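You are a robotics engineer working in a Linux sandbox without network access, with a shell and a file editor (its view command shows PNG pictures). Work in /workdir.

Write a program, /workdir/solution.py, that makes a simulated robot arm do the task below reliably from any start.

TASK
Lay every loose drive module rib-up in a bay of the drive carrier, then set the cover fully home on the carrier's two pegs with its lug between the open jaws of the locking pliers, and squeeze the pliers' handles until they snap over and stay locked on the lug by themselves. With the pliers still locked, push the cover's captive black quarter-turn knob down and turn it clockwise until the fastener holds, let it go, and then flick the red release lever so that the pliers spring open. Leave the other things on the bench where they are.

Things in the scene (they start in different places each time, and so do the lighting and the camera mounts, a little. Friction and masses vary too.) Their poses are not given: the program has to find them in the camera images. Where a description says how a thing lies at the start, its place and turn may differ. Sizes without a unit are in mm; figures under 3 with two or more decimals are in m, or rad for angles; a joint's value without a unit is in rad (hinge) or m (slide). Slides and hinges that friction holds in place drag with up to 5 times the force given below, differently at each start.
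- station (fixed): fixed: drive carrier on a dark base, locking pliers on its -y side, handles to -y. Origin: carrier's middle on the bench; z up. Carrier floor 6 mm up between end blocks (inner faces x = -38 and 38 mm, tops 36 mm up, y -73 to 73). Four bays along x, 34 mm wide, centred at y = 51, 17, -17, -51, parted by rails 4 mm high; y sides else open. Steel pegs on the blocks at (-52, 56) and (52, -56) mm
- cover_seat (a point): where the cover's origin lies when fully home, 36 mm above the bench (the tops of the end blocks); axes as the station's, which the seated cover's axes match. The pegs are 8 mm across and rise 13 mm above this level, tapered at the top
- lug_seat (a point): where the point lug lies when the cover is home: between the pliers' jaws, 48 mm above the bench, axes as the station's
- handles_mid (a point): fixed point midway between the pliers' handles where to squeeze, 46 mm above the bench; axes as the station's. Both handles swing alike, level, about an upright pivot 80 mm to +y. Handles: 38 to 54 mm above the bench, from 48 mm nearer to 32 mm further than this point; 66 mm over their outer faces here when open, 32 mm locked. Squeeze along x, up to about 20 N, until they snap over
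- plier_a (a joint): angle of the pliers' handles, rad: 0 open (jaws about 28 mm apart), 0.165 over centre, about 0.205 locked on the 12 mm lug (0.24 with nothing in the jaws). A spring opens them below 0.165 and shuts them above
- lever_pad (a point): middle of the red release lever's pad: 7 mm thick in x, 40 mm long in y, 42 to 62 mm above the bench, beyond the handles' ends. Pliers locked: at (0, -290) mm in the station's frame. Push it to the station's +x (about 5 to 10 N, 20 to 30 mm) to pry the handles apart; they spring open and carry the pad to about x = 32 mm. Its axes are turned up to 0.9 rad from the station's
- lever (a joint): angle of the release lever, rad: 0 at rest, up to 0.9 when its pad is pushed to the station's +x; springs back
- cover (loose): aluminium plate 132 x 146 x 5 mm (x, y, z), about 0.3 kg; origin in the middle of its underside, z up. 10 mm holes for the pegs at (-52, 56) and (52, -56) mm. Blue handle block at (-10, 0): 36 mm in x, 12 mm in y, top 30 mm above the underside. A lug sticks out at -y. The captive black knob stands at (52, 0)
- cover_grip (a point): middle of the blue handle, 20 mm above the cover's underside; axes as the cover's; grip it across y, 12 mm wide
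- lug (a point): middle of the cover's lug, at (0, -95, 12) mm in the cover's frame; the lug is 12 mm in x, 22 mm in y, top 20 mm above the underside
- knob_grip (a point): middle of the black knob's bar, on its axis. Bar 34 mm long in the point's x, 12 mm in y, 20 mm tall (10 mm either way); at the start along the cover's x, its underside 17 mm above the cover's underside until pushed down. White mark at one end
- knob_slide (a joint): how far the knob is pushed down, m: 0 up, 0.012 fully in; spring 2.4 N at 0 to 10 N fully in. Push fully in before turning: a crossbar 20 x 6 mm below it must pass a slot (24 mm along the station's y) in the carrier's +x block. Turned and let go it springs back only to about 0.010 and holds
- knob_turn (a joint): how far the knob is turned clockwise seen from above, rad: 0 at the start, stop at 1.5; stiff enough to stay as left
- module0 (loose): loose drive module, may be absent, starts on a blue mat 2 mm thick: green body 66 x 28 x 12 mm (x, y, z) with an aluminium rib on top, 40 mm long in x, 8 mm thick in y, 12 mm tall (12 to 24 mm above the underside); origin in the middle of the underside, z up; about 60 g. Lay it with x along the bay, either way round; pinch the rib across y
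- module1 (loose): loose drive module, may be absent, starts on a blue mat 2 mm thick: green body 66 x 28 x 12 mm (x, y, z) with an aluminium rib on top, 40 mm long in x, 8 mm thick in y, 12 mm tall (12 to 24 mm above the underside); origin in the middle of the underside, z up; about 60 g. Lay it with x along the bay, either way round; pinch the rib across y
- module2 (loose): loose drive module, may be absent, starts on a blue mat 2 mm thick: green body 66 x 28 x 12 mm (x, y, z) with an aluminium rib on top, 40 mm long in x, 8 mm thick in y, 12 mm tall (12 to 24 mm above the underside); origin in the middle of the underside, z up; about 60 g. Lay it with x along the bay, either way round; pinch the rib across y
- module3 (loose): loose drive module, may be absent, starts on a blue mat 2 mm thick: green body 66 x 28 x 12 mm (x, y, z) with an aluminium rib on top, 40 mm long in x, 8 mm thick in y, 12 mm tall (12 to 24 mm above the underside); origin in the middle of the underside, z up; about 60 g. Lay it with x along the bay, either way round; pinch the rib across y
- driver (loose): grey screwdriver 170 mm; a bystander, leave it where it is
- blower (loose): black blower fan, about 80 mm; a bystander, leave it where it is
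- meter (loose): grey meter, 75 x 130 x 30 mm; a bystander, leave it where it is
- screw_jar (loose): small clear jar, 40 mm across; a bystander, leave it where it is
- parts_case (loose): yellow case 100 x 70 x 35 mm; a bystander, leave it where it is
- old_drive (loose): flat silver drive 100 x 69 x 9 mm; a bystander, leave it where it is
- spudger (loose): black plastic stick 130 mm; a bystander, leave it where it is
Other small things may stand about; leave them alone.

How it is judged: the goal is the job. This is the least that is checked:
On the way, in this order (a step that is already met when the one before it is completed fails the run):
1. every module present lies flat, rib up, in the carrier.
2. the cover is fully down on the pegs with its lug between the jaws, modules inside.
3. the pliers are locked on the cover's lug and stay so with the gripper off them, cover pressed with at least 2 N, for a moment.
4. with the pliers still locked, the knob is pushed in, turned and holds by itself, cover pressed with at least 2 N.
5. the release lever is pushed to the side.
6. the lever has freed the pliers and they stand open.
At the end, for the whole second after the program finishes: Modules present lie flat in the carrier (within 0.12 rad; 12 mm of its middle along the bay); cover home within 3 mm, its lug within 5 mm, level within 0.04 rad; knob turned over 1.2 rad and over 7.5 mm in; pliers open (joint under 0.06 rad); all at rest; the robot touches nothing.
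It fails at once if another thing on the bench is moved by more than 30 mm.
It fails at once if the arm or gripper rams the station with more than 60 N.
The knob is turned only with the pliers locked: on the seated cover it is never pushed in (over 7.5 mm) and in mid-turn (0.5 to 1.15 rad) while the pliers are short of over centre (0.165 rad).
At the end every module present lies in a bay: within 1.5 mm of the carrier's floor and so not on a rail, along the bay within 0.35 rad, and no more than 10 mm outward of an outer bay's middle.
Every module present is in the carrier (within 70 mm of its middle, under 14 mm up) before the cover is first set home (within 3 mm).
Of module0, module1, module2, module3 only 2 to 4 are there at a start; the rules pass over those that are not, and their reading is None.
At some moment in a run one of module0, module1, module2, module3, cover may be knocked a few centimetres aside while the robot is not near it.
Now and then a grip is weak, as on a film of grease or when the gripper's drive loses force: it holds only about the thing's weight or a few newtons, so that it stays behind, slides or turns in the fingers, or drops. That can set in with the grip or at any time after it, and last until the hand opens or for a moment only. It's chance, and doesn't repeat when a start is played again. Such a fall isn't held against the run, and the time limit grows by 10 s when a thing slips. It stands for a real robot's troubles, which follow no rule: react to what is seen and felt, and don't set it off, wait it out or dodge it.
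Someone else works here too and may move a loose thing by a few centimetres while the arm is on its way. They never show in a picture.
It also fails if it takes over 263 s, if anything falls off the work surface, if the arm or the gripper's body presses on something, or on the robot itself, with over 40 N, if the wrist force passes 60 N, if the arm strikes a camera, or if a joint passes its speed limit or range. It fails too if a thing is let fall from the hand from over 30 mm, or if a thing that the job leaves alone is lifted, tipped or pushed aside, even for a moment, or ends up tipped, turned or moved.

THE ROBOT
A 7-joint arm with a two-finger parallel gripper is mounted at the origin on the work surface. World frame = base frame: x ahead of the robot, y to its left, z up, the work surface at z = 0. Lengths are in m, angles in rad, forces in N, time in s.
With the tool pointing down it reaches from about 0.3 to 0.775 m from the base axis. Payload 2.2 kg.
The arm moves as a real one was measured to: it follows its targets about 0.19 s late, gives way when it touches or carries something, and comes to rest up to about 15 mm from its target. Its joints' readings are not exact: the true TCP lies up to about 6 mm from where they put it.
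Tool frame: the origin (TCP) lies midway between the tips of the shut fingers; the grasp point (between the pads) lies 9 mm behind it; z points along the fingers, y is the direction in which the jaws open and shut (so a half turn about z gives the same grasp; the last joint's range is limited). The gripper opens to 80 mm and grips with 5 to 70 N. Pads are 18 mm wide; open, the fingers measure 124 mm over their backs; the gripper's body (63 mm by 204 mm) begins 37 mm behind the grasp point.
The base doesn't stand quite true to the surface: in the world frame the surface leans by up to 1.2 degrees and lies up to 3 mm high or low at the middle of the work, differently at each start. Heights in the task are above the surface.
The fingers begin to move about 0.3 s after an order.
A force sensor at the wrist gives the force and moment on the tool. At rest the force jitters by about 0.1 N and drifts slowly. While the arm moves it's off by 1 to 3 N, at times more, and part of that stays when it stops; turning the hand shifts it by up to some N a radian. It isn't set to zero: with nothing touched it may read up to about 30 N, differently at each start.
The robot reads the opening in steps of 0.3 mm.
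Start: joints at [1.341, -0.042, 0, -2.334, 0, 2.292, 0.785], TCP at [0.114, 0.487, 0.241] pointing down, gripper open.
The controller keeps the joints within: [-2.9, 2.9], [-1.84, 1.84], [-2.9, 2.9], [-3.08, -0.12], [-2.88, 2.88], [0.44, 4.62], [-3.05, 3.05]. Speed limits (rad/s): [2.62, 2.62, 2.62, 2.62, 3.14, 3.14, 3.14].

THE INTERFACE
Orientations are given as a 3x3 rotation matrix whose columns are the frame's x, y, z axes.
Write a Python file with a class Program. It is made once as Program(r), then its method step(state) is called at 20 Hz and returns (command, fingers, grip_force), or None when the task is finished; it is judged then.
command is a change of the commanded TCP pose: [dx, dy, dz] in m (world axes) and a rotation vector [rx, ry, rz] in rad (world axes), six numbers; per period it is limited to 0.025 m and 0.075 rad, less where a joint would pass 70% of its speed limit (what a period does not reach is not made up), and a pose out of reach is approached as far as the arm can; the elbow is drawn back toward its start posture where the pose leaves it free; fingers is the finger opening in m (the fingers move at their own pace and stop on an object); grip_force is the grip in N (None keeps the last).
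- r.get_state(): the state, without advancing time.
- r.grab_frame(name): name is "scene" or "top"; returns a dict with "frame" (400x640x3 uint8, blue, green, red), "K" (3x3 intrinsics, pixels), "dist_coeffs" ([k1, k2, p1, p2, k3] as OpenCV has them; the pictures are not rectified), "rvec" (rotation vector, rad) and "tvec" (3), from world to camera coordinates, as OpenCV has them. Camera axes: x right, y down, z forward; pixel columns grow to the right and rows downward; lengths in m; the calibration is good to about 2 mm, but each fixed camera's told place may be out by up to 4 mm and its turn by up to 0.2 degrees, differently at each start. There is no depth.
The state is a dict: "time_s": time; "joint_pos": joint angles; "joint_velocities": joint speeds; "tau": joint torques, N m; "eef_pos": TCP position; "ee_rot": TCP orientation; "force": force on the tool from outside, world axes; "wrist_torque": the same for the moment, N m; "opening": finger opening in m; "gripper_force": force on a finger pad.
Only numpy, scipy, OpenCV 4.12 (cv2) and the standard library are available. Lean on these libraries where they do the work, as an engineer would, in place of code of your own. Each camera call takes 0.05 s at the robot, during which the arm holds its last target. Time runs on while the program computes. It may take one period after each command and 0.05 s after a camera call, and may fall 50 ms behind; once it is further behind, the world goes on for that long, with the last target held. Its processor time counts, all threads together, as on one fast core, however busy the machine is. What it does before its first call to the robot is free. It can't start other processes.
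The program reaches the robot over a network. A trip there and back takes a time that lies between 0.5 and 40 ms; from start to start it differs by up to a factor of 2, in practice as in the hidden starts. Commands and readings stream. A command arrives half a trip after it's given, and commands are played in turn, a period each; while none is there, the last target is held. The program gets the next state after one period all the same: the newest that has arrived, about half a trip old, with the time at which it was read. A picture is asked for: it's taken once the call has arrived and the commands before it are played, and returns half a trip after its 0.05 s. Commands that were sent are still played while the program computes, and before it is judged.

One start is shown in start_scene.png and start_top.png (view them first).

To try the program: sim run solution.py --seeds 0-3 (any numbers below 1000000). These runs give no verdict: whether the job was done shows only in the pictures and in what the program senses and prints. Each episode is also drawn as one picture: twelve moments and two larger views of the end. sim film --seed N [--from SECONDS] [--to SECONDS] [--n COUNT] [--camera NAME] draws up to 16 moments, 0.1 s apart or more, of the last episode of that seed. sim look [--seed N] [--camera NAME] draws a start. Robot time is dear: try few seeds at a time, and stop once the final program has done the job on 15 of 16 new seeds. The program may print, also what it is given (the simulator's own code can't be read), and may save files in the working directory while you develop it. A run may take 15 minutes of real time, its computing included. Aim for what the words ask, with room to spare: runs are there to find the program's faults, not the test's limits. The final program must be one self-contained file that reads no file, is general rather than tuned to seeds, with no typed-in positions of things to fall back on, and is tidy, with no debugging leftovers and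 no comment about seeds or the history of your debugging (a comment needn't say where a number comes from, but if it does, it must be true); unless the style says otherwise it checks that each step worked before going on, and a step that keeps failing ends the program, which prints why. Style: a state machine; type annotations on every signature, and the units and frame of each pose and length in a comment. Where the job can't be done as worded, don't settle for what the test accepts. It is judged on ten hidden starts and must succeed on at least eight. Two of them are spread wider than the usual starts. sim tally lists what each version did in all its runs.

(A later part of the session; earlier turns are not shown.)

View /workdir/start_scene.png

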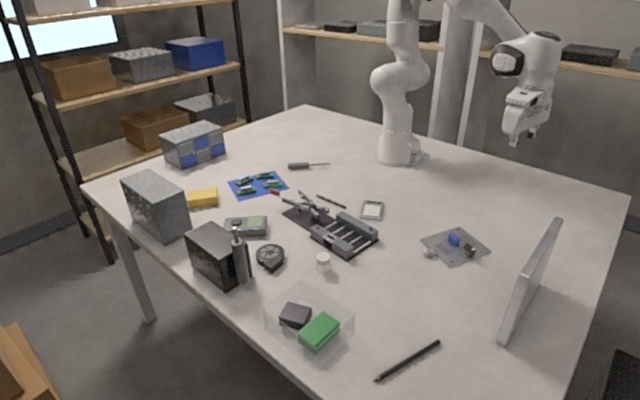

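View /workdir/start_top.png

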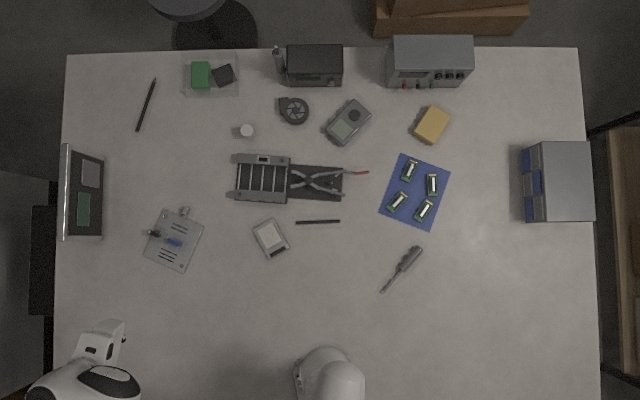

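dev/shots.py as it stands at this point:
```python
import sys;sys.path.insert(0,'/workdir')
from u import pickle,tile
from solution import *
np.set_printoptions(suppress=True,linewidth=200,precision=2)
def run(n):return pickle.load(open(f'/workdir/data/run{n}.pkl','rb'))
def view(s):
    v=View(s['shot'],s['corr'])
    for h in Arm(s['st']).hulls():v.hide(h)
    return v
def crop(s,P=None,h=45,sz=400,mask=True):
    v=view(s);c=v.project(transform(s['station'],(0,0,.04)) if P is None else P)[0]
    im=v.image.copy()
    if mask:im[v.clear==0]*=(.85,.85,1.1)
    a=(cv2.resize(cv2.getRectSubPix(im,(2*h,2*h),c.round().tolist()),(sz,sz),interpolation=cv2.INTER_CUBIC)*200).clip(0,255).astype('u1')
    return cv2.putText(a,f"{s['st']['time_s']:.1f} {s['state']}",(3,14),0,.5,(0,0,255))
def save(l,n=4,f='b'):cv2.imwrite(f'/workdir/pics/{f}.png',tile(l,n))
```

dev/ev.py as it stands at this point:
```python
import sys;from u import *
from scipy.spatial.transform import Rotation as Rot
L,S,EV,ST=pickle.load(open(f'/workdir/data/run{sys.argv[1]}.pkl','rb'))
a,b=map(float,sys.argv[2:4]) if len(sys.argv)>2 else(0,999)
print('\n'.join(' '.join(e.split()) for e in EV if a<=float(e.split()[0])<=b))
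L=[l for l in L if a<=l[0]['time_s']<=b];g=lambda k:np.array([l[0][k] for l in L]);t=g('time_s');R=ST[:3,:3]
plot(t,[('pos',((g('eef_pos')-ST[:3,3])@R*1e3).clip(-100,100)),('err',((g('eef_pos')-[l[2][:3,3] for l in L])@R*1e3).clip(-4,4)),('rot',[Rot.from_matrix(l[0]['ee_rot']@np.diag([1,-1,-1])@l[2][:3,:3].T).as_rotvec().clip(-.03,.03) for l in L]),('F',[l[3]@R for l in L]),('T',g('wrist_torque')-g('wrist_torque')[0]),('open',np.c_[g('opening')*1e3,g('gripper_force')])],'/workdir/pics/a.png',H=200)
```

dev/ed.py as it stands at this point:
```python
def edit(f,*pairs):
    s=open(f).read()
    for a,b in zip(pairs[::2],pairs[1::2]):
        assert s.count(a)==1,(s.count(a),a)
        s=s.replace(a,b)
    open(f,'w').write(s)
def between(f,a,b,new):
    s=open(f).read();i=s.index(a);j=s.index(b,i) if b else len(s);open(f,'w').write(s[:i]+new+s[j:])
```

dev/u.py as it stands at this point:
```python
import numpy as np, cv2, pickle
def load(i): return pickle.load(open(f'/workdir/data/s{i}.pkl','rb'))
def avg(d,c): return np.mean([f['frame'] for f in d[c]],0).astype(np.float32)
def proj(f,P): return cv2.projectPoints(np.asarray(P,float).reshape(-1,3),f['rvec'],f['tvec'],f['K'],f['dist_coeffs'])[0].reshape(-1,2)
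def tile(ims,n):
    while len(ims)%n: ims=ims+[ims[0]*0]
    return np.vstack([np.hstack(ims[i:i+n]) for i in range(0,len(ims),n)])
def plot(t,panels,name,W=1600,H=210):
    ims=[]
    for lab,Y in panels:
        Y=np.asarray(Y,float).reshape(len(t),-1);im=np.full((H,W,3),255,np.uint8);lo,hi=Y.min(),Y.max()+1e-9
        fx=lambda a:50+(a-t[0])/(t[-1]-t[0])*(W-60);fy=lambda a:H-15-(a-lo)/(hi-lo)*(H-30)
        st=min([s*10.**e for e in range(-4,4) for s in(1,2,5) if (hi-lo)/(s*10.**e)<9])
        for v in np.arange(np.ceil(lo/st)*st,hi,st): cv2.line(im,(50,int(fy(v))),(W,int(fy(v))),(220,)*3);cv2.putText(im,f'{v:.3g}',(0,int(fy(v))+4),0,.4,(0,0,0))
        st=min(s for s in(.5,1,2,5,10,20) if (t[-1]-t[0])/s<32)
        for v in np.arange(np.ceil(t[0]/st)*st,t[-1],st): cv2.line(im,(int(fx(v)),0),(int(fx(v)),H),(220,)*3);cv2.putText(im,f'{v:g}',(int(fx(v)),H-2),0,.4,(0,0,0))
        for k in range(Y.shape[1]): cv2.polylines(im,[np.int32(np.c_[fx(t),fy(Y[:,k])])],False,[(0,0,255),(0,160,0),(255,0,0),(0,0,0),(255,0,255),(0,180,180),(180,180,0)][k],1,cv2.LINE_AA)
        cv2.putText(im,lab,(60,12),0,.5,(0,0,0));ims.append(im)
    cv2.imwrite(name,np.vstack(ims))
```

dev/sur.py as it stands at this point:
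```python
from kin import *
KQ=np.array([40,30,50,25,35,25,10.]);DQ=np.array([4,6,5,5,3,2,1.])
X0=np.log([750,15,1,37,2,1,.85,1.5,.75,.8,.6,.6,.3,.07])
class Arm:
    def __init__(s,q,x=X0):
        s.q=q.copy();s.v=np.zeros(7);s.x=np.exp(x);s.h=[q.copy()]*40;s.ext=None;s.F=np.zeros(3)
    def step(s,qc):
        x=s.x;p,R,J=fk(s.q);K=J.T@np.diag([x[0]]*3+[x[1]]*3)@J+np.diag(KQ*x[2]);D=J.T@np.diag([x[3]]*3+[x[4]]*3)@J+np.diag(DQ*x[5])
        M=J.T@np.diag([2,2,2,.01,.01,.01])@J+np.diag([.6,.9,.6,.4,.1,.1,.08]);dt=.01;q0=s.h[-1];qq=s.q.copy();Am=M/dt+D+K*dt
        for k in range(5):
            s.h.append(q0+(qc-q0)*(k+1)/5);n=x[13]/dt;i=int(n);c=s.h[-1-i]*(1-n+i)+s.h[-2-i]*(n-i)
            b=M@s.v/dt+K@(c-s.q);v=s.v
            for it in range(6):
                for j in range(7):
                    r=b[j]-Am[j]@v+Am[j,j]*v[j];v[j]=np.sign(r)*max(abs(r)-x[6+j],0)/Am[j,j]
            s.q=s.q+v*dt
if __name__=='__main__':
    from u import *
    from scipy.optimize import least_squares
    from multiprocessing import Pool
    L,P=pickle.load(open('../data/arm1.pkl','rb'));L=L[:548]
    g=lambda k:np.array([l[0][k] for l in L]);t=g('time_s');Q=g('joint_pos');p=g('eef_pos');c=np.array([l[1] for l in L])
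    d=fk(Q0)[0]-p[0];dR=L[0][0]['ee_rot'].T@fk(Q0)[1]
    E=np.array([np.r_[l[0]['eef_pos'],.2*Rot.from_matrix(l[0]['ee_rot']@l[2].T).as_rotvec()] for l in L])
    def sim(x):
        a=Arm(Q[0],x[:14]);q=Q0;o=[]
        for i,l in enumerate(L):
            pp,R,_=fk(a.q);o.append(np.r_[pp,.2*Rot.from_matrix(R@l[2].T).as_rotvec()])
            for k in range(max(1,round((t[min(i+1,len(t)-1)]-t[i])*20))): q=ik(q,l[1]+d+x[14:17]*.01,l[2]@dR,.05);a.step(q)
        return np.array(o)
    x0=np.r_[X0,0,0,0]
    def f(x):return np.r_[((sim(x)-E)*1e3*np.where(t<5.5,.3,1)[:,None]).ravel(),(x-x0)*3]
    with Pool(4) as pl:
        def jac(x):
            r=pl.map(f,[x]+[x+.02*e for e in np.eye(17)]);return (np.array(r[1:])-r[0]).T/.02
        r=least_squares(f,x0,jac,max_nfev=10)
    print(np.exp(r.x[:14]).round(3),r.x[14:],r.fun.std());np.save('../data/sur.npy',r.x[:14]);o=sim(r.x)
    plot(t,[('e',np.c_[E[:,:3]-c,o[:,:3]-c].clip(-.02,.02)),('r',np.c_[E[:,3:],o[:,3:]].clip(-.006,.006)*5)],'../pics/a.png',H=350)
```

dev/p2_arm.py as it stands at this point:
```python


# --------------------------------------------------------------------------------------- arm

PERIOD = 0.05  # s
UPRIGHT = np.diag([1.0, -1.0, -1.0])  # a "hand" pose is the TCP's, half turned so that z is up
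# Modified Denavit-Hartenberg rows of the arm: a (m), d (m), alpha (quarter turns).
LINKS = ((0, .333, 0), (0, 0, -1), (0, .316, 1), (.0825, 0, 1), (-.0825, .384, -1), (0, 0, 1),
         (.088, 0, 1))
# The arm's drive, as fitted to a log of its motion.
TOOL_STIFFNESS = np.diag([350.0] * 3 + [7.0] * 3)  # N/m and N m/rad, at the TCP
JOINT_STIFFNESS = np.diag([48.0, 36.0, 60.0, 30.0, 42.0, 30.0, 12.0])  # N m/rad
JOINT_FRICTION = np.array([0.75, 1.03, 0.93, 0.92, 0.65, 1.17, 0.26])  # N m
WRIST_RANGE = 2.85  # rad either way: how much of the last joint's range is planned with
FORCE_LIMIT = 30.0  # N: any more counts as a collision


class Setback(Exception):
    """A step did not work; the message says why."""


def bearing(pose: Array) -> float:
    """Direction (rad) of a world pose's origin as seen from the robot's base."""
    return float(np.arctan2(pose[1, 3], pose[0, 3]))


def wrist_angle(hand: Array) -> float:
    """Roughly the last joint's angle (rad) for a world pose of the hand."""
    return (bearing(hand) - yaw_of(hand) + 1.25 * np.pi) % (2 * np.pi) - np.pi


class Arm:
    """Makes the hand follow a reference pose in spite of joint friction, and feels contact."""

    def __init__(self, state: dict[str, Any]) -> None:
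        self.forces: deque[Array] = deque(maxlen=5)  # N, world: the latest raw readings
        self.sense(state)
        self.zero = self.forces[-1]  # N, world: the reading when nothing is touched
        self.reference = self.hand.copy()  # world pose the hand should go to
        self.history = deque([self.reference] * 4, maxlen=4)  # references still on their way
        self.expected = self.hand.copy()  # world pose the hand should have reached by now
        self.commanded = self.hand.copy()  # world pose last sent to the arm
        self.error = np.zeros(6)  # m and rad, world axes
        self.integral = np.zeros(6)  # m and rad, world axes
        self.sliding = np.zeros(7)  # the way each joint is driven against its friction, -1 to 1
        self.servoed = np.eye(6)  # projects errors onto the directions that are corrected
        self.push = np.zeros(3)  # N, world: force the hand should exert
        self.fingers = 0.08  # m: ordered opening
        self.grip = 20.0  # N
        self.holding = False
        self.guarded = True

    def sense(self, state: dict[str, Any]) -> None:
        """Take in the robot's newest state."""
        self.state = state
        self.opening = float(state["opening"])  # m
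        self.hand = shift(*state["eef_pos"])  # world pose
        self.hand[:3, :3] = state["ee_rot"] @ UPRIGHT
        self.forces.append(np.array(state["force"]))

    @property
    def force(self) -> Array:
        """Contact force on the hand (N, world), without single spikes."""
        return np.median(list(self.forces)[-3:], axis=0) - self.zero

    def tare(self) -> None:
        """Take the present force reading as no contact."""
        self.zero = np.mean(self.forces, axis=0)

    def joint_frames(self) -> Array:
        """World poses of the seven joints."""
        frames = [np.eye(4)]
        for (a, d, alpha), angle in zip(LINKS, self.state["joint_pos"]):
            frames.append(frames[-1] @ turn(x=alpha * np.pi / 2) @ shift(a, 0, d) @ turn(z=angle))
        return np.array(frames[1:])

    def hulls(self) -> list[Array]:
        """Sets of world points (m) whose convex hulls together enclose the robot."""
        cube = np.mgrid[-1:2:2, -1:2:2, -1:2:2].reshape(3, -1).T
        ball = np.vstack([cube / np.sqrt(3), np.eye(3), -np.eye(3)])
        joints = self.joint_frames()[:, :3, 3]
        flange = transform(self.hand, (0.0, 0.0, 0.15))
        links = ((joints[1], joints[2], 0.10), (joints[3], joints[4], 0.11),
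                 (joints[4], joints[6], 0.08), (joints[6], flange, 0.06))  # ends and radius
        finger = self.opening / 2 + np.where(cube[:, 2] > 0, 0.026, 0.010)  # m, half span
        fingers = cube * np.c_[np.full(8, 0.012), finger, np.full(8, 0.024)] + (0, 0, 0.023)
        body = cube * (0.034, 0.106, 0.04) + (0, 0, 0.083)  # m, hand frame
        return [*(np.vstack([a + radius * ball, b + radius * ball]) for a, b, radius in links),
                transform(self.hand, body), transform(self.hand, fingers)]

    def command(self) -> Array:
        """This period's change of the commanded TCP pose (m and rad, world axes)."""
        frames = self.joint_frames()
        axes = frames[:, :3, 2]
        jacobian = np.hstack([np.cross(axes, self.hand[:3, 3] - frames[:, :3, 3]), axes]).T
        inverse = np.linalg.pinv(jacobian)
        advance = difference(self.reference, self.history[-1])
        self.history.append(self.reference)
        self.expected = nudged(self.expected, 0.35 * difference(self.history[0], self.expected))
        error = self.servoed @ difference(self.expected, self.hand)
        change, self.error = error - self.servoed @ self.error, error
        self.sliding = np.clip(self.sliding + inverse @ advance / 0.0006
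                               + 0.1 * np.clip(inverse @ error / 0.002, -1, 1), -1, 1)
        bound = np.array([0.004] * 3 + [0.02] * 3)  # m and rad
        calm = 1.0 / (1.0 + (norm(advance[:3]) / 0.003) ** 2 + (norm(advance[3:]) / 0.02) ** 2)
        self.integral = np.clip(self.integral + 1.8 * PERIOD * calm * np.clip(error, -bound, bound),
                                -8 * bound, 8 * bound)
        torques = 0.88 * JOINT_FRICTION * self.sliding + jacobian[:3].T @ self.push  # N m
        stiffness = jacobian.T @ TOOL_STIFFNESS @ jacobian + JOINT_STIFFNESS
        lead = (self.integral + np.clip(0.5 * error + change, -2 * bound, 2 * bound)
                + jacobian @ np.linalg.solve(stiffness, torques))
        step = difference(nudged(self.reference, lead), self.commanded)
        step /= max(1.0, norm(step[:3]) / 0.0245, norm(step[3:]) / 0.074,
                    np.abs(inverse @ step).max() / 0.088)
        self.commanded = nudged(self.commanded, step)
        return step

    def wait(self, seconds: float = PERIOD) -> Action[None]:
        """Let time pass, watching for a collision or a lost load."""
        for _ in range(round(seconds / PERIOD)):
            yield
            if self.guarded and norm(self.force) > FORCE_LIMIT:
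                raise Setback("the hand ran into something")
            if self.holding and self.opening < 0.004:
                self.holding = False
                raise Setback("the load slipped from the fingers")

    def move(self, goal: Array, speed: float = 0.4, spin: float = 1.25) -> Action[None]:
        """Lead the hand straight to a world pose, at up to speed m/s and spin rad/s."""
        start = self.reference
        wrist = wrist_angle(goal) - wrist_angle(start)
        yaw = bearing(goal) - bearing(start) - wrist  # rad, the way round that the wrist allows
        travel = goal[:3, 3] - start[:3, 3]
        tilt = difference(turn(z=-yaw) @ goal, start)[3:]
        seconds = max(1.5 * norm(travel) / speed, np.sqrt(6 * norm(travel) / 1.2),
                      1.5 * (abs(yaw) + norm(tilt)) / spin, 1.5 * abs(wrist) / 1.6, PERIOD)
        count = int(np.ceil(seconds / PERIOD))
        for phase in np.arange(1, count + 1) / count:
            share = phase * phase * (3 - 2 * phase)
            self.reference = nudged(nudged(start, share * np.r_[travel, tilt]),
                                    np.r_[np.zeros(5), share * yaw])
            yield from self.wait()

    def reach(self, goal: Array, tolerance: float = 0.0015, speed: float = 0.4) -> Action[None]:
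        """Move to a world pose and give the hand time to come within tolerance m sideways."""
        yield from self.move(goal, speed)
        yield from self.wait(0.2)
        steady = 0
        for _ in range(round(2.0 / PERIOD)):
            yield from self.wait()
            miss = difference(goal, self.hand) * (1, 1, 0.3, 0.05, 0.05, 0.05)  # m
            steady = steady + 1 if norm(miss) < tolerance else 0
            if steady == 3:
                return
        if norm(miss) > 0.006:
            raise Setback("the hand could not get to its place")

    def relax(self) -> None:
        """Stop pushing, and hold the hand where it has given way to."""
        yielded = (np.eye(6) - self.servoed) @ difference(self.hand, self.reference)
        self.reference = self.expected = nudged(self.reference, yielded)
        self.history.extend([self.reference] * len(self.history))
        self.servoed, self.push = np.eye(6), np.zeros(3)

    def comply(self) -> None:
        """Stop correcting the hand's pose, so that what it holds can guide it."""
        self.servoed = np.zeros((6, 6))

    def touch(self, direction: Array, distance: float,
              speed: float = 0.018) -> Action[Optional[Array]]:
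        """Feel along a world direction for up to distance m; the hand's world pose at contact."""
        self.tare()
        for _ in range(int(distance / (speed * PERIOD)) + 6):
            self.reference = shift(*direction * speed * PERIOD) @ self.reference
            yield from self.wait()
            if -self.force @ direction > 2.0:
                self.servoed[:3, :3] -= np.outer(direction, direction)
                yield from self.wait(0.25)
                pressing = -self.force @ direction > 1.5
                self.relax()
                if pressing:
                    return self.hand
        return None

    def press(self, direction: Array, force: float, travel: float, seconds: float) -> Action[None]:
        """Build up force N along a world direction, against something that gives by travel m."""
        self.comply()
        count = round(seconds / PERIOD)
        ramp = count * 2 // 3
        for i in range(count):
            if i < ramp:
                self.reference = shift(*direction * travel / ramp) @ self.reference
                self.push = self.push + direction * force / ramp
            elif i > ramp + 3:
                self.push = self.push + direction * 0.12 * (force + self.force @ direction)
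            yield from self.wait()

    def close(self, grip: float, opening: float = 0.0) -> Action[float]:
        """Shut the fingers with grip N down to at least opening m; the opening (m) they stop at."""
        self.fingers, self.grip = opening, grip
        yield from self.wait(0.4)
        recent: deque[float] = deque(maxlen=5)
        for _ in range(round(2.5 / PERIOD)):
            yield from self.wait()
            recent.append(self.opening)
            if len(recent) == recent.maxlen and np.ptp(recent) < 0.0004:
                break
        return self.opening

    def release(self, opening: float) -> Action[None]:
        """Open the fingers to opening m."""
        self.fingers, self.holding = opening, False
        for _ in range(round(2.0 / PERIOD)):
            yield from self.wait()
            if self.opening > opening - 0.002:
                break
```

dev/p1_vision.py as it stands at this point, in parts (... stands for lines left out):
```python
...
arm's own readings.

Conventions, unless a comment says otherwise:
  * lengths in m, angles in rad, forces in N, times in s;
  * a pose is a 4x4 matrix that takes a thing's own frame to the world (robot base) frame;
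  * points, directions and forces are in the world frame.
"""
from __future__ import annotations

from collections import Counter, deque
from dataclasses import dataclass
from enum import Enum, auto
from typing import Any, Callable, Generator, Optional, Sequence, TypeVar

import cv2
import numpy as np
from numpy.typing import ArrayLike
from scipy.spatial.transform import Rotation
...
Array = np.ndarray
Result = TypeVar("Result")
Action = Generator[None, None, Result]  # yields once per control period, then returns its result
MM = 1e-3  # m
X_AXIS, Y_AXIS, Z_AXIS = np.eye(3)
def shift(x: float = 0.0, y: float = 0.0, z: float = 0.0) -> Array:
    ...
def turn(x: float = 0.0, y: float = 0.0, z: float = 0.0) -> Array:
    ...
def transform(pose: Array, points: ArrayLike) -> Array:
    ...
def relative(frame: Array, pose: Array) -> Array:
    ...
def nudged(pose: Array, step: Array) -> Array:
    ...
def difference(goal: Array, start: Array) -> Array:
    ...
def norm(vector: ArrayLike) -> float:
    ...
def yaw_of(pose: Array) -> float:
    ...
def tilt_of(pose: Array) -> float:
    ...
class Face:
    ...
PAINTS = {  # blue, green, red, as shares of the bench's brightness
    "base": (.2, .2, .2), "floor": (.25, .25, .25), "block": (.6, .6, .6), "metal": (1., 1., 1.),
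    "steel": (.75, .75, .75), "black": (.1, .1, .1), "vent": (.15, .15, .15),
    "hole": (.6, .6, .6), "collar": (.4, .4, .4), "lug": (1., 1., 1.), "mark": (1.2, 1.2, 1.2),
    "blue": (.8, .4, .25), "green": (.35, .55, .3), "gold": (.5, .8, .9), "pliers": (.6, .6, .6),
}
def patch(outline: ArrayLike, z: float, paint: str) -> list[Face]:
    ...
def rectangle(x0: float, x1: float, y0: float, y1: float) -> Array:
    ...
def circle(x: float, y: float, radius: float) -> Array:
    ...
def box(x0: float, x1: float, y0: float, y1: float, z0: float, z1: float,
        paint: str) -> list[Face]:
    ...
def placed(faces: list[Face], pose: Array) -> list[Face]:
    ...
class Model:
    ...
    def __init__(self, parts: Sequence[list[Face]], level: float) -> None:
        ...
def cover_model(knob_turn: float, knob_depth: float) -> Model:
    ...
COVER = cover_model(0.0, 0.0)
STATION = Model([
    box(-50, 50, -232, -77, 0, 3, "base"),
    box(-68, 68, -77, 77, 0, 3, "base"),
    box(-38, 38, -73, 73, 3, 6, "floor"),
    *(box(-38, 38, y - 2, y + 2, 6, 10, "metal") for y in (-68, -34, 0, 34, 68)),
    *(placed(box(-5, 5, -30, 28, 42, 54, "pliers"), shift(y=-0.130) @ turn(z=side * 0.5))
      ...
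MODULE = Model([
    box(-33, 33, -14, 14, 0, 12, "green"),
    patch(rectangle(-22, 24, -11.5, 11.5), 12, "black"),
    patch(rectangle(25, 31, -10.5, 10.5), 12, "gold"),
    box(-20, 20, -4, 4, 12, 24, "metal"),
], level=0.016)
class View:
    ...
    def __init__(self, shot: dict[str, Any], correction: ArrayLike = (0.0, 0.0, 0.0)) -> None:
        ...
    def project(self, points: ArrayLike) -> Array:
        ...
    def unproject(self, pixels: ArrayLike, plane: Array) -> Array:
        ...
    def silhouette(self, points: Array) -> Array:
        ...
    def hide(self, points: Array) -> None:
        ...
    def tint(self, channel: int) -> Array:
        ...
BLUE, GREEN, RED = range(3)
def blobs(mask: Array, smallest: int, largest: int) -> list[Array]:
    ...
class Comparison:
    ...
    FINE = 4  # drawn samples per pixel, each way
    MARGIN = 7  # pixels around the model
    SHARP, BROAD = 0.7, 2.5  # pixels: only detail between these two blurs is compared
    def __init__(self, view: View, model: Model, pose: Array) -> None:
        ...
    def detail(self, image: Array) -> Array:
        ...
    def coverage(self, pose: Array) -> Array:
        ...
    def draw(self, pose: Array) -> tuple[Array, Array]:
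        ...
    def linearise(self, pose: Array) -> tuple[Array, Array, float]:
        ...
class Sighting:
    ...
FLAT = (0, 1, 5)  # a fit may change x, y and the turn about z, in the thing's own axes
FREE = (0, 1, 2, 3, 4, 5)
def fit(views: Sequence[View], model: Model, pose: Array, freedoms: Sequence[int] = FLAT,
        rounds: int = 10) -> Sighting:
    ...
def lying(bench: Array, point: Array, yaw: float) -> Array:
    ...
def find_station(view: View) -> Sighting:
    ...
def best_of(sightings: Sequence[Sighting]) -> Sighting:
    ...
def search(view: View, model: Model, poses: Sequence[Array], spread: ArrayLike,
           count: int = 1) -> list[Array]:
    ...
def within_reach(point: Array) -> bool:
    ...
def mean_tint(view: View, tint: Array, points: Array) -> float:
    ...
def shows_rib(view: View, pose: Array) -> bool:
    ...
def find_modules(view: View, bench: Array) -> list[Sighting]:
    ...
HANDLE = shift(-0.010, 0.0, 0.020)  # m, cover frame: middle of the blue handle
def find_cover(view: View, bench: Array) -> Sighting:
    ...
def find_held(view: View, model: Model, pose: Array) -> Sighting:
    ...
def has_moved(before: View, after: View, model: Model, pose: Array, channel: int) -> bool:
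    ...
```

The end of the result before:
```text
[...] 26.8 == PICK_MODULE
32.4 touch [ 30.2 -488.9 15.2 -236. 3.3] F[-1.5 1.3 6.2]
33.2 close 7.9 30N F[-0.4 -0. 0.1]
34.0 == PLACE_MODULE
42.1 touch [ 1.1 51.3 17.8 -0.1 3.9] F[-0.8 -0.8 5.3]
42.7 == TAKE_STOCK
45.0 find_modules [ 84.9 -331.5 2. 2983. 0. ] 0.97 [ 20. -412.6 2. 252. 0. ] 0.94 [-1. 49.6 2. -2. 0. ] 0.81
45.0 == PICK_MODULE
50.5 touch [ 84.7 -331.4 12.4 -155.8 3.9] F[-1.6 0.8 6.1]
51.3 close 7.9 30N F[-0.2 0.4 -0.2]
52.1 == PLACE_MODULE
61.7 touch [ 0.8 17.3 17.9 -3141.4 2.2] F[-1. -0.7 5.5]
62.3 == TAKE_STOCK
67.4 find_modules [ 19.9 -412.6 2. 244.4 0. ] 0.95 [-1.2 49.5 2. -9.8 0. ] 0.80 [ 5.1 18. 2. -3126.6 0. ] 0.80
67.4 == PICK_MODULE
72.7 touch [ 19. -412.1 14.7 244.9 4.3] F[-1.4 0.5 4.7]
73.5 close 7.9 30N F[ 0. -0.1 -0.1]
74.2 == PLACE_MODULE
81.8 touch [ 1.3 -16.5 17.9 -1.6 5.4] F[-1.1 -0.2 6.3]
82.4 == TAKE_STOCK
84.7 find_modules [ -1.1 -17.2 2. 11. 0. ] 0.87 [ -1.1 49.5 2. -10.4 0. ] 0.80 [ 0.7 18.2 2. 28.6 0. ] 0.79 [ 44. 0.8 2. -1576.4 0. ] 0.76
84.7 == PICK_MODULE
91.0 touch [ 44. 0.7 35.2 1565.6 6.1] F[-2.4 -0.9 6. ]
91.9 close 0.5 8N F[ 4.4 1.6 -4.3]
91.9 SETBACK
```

```bash
cd /workdir/dev; python3 -c "
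from shots import *
L,S,E,ST=run(1)
print([(round(l[0]['time_s'],2),l[3]) for l in L if norm(l[3])>15][:12])
o=[]
for n in(1,0):
  for s in run(n)[1]:
    if s['state']=='TAKE_STOCK' and s['cam']=='top':
        v=view(s);g=v.tint(1);o.append(crop(s,h=32,sz=260))
        print(n,round(s['st']['time_s']),[(relative(s['station'],m.pose)[:2,3].round(3)*1e3,round(m.score,2),round(mean_tint(v,g,transform(m.pose,MODULE.corners)),3)) for m in find_modules(v,s['station'])])
save(o,6)
"; python3 ev.py 1 25 47 >/dev/null
```

View /workdir/pics/a.png

View /workdir/pics/b.png

```text
[(5.59, array([-6.44, -2.31, 14.1 ])), (5.64, array([-6.44, -2.39, 14.1 ])), (89.14, array([-1.42, -0.66, 15.06])), (89.19, array([-1.62, -0.71, 15.28])), (89.24, array([-1.62, -0.75, 15.53])), (89.29, array([-1.73, -0.75, 15.7 ])), (89.34, array([-1.73, -0.79, 16.06])), (89.39, array([-1.76, -0.81, 16.23])), (89.44, array([-1.8 , -0.83, 16.48])), (89.49, array([-1.93, -0.86, 16.71])), (89.54, array([-2.02, -0.9 , 16.81])), (89.59, array([-2.02, -0.95, 17.08]))]
1 27 [(array([  30., -489.]), 0.95, 0.033), (array([  20., -413.]), 0.94, 0.03), (array([ 115., -402.]), 0.92, 0.027)]
1 45 [(array([  85., -331.]), 0.97, 0.072), (array([  20., -413.]), 0.94, 0.034), (array([-1., 50.]), 0.81, 0.095)]
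1 67 [(array([  20., -413.]), 0.95, 0.031), (array([-1., 50.]), 0.8, 0.107), (array([ 5., 18.]), 0.8, 0.103)]
1 85 [(array([ -1., -17.]), 0.87, 0.093), (array([-1., 49.]), 0.8, 0.112), (array([ 1., 18.]), 0.79, 0.113), (array([44.,  1.]), 0.76, 0.03)]
0 26 [(array([-157., -431.]), 0.96, 0.024), (array([ -37., -388.]), 0.96, 0.021), (array([-122., -366.]), 0.95, 0.02), (array([ -72., -466.]), 0.95, 0.028)]
0 56 [(array([-197., -368.]), 0.96, 0.058), (array([ -37., -388.]), 0.96, 0.022), (array([ -72., -466.]), 0.95, 0.028), (array([-1., 47.]), 0.87, 0.077)]
0 82 [(array([ -37., -388.]), 0.95, 0.021), (array([ -72., -466.]), 0.95, 0.026), (array([ 1., 52.]), 0.83, 0.075), (array([46.,  4.]), 0.73, 0.025)]
0 109 [(array([14., 47.]), 0.96, 0.092), (array([ -72., -466.]), 0.95, 0.028), (array([47.,  3.]), 0.74, 0.036)]
0 117 [(array([ -72., -466.]), 0.95, 0.03), (array([11., 43.]), 0.93, 0.094), (array([46.,  2.]), 0.74, 0.036)]
0 135 [(array([-13.,  26.]), 0.83, 0.136), (array([46.,  1.]), 0.72, 0.033)]
0 144 [(array([14., 15.]), 0.89, 0.123), (array([-3., 49.]), 0.71, 0.076)]
0 152 [(array([14., 13.]), 0.89, 0.125)]
0 160 [(array([14., 13.]), 0.89, 0.125)]
0 168 [(array([14., 11.]), 0.89, 0.129)]
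0 177 [(array([12., 10.]), 0.9, 0.109)]
0 203 [(array([ -1., -54.]), 0.87, 0.085)]
0 212 [(array([ -1., -51.]), 0.86, 0.08), (array([47.,  4.]), 0.69, 0.029)]
```

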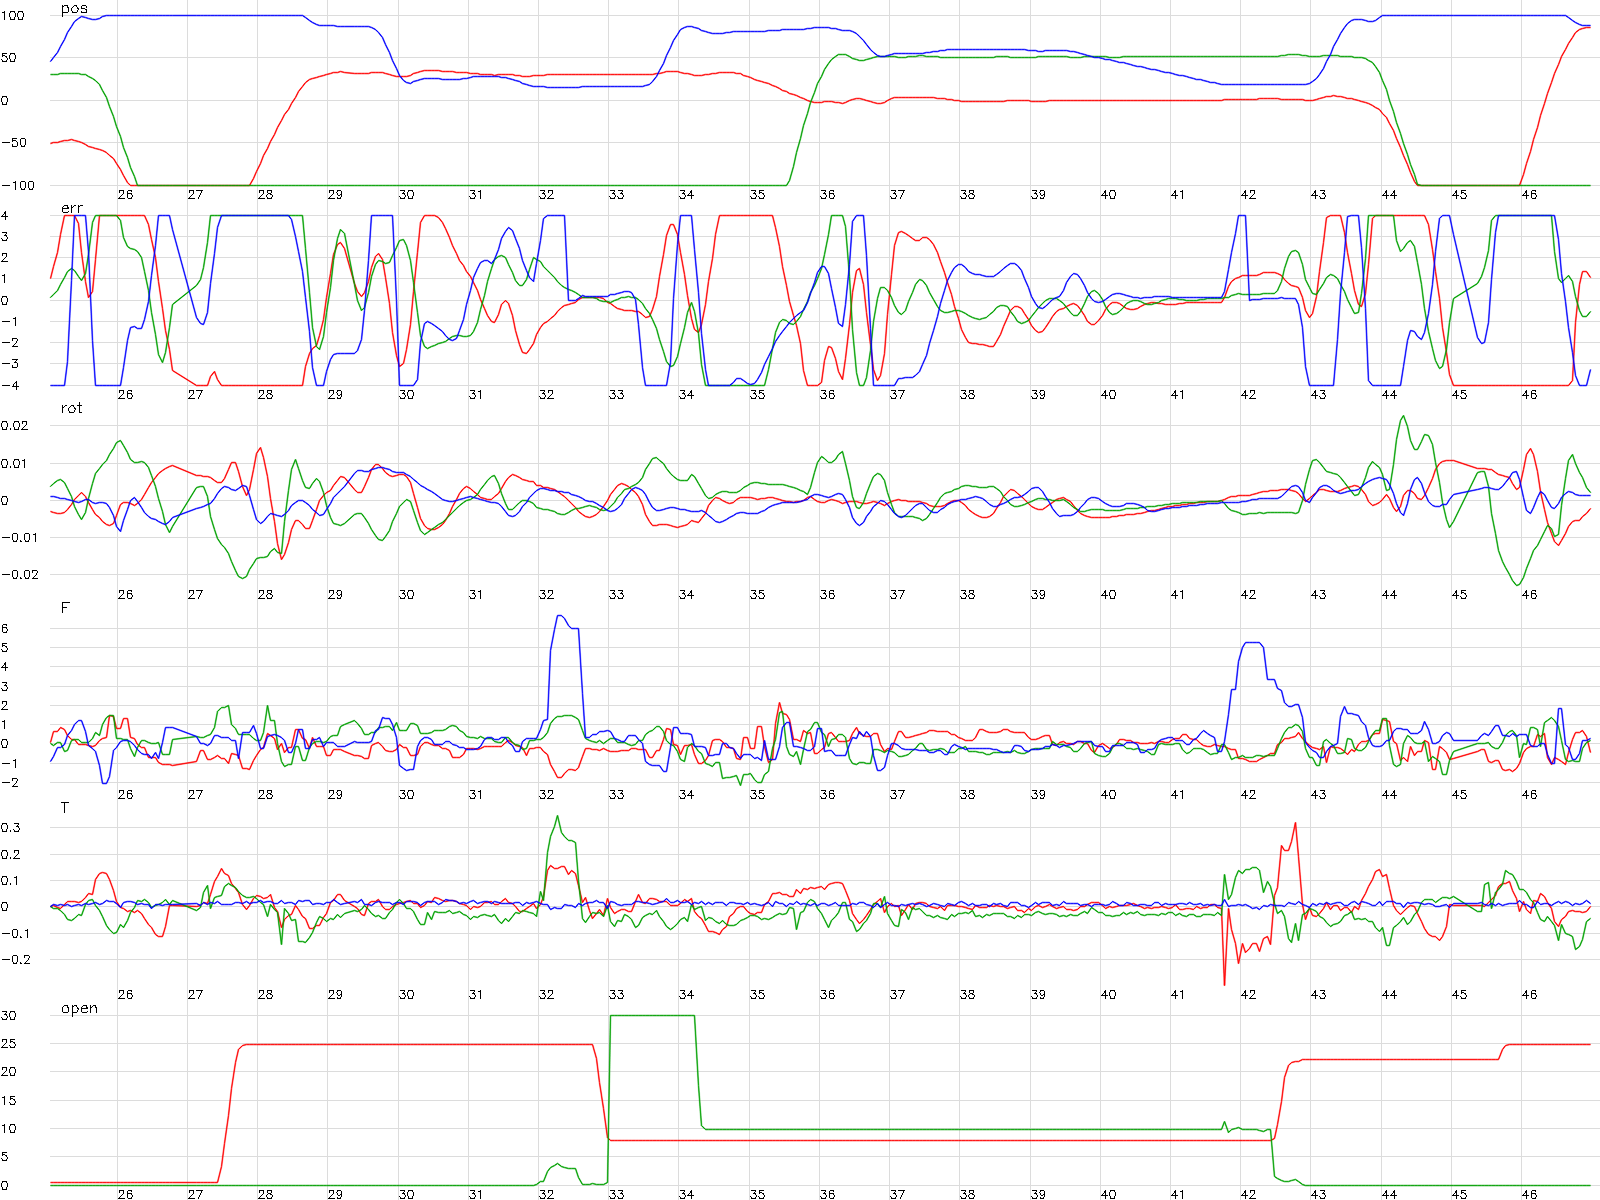

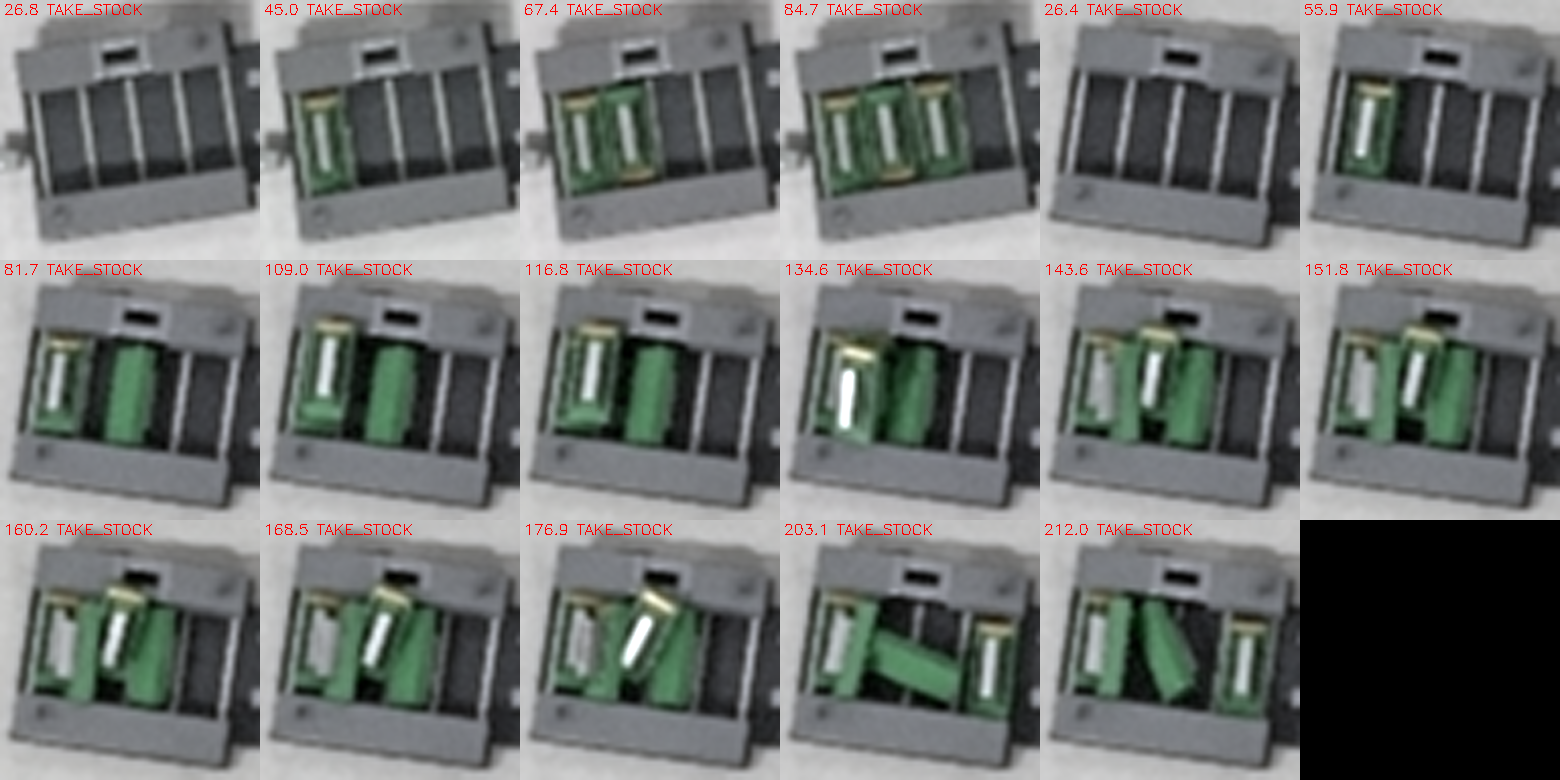

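```bash
cd /workdir/dev; export OMP_NUM_THREADS=1; python3 - <<'E'
from ed import *
edit('sur.py',',.3,.07])',',.3,.1,2,1,1])','np.diag([2,2,2,.01,.01,.01])@J+np.diag([.6,.9,.6,.4,.1,.1,.08])','np.diag([x[14]]*3+[.01]*3)@J+np.diag(np.r_[np.array([.6,.9,.6,.4])*x[15],np.array([.1,.1,.08])*x[16]])','x[:14]);q','x[:17]);q','x[14:17]','x[17:20]','np.eye(17)','np.eye(20)','np.exp(r.x[:14]).round(3),r.x[14:]','np.exp(r.x[:17]).round(3),r.x[17:]',"npy',r.x[:14]","npy',r.x[:17]",'t<5.5,.3,1','t<5.5,.7,1','[750,15,1,37,2,','[400,10,1,30,1.5,')
E
python3 sur.py
python3 - <<'E'
from ed import *
edit('p2_arm.py','self.expected = nudged(self.expected, 0.35 *','lag = difference(self.reference, self.expected)\n        self.expected = nudged(self.expected, P[0] *',
'calm = 1.0 / (1.0 + (norm(advance[:3]) / 0.003) ** 2 + (norm(advance[3:]) / 0.02) ** 2)','calm = 1.0 / (1.0 + norm(lag / (P[1] * bound)) ** 2)',
'1.8 * PERIOD * calm','P[2] * PERIOD * calm','0.5 * error + change','P[3] * error + P[4] * change','+ 0.1 * np.clip','+ P[5] * np.clip','0.88 * JOINT','P[6] * JOINT',
'np.sqrt(6 * norm(travel) / 1.2)','P[7] * np.cbrt(norm(travel))','share = phase * phase * (3 - 2 * phase)','share = phase * phase * (3 - 2 * phase) if P[8]<1 else phase ** 3 * (10 - 15 * phase + 6 * phase ** 2)')
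E
cat > tune3.py <<'E'
import sur,kin
from u import plot
exec(open('p1_vision.py').read().replace('from __future__ import annotations','')+open('p2_arm.py').read())
from multiprocessing import Pool
X=np.load('../data/sur.npy')
def trial(p,seed,pl=False):
    global P;P=p
    rg=np.random.default_rng(seed);q=np.array([0,-.4,0,-2.8,0,2.4,.785])
    for i in range(9):q=kin.ik(q,np.array([.33,0,.22]),UPRIGHT,.5)
    a=sur.Arm(q,X+rg.normal(size=17)*.1)
    def st():
        p,R,_=kin.fk(a.q);return dict(opening=.08,eef_pos=p,ee_rot=R,force=np.zeros(3),joint_pos=a.q)
    arm=Arm(st());over=[];lat=[];log=[]
    def prog():
        for g in(shift(rg.uniform(.4,.6),-.35,.03)@turn(z=rg.uniform(-.8,.8)),shift(rg.uniform(.45,.6),.1,.055)):
            yield from arm.move(shift(z=.09-g[2,3])@g);yield from arm.wait(.1);n=len(log)
            try:yield from arm.reach(g,.0012,.12)
            except Setback:pass
            over.append(max(0,g[2,3]-min(l[2] for l in log[n:])));n=len(log)
            yield from arm.touch(-Z_AXIS,.015);lat.append(np.mean([norm(l[:2]-g[:2,3]) for l in log[n+8:]]))
            yield from arm.wait(.8);yield from arm.move(shift(z=.09-g[2,3])@g,.15);yield from arm.wait(.1)
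    for _ in prog():
        arm.command();q=kin.ik(q,arm.commanded[:3,3]+[-.001,0,-.002],arm.commanded[:3,:3]@UPRIGHT);a.step(q);arm.sense(st());log.append(np.r_[arm.hand[:3,3],arm.error[:3]])
    if pl:return np.array(log)
    return len(log)/20,np.mean(over)*1e3,np.mean(lat)*1e3
def ev(p):return np.mean([trial(p,s) for s in range(4)],0)
if __name__=='__main__':
    pl=Pool(4);mu=np.log([.35,2.5,1.8,.5,1,.1,.88,2.3]);print(pl.map(ev,[[*np.exp(mu),0],[*np.exp(mu),1],[.35,4,1.8,.5,1,.1,.88,1.4,0]]))
    sd=np.array([.25,.4,.3,.4,.6,.5,.1,.15]);rg=np.random.default_rng(0)
    for it in range(6):
        S=mu+sd*rg.normal(size=(24,8));r=np.array(pl.map(ev,[[*np.exp(s),1] for s in S]));c=r@[1,.7,4];k=np.argsort(c)[:6];mu=S[k].mean(0);sd=.5*sd+.6*S[k].std(0);print(np.exp(mu).round(2),r[k].mean(0).round(2))
E
time python3 tune3.py
```

```text
[3.27829e+02 7.42900e+00 1.20100e+00 3.08090e+01 1.08900e+00 1.08900e+00
 7.11000e-01 9.66000e-01 8.82000e-01 8.95000e-01 6.77000e-01 1.18600e+00
 2.59000e-01 9.00000e-02 2.72500e+00 1.08300e+00 1.00500e+00] [-0.20678918  0.003688   -0.46188414] 0.4865192104286401
[array([12.125     ,  1.11443373,  0.52669912]), array([12.0875    ,  0.80223781,  0.6446282 ]), array([11.6875    ,  1.90767265,  0.91100659])]
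[0.31 2.37 1.52 0.4  0.82 0.1  0.82 2.09] [11.83  0.97  0.74]
[0.27 2.34 1.65 0.35 1.02 0.09 0.84 2.03] [11.89  0.64  0.7 ]
[0.26 2.55 1.56 0.39 1.06 0.08 0.89 2.1 ] [11.69  0.58  0.63]
[0.23 2.44 1.46 0.42 1.02 0.09 0.92 2.03] [11.53  0.2   0.64]
[0.2  2.27 1.41 0.34 1.07 0.12 0.92 2.01] [11.76  0.13  0.54]
[0.2  2.3  1.32 0.38 1.02 0.07 0.94 1.91] [11.65  0.2   0.53]

real	1m20.952s
user	4m55.100s
sys	0m0.228s
```

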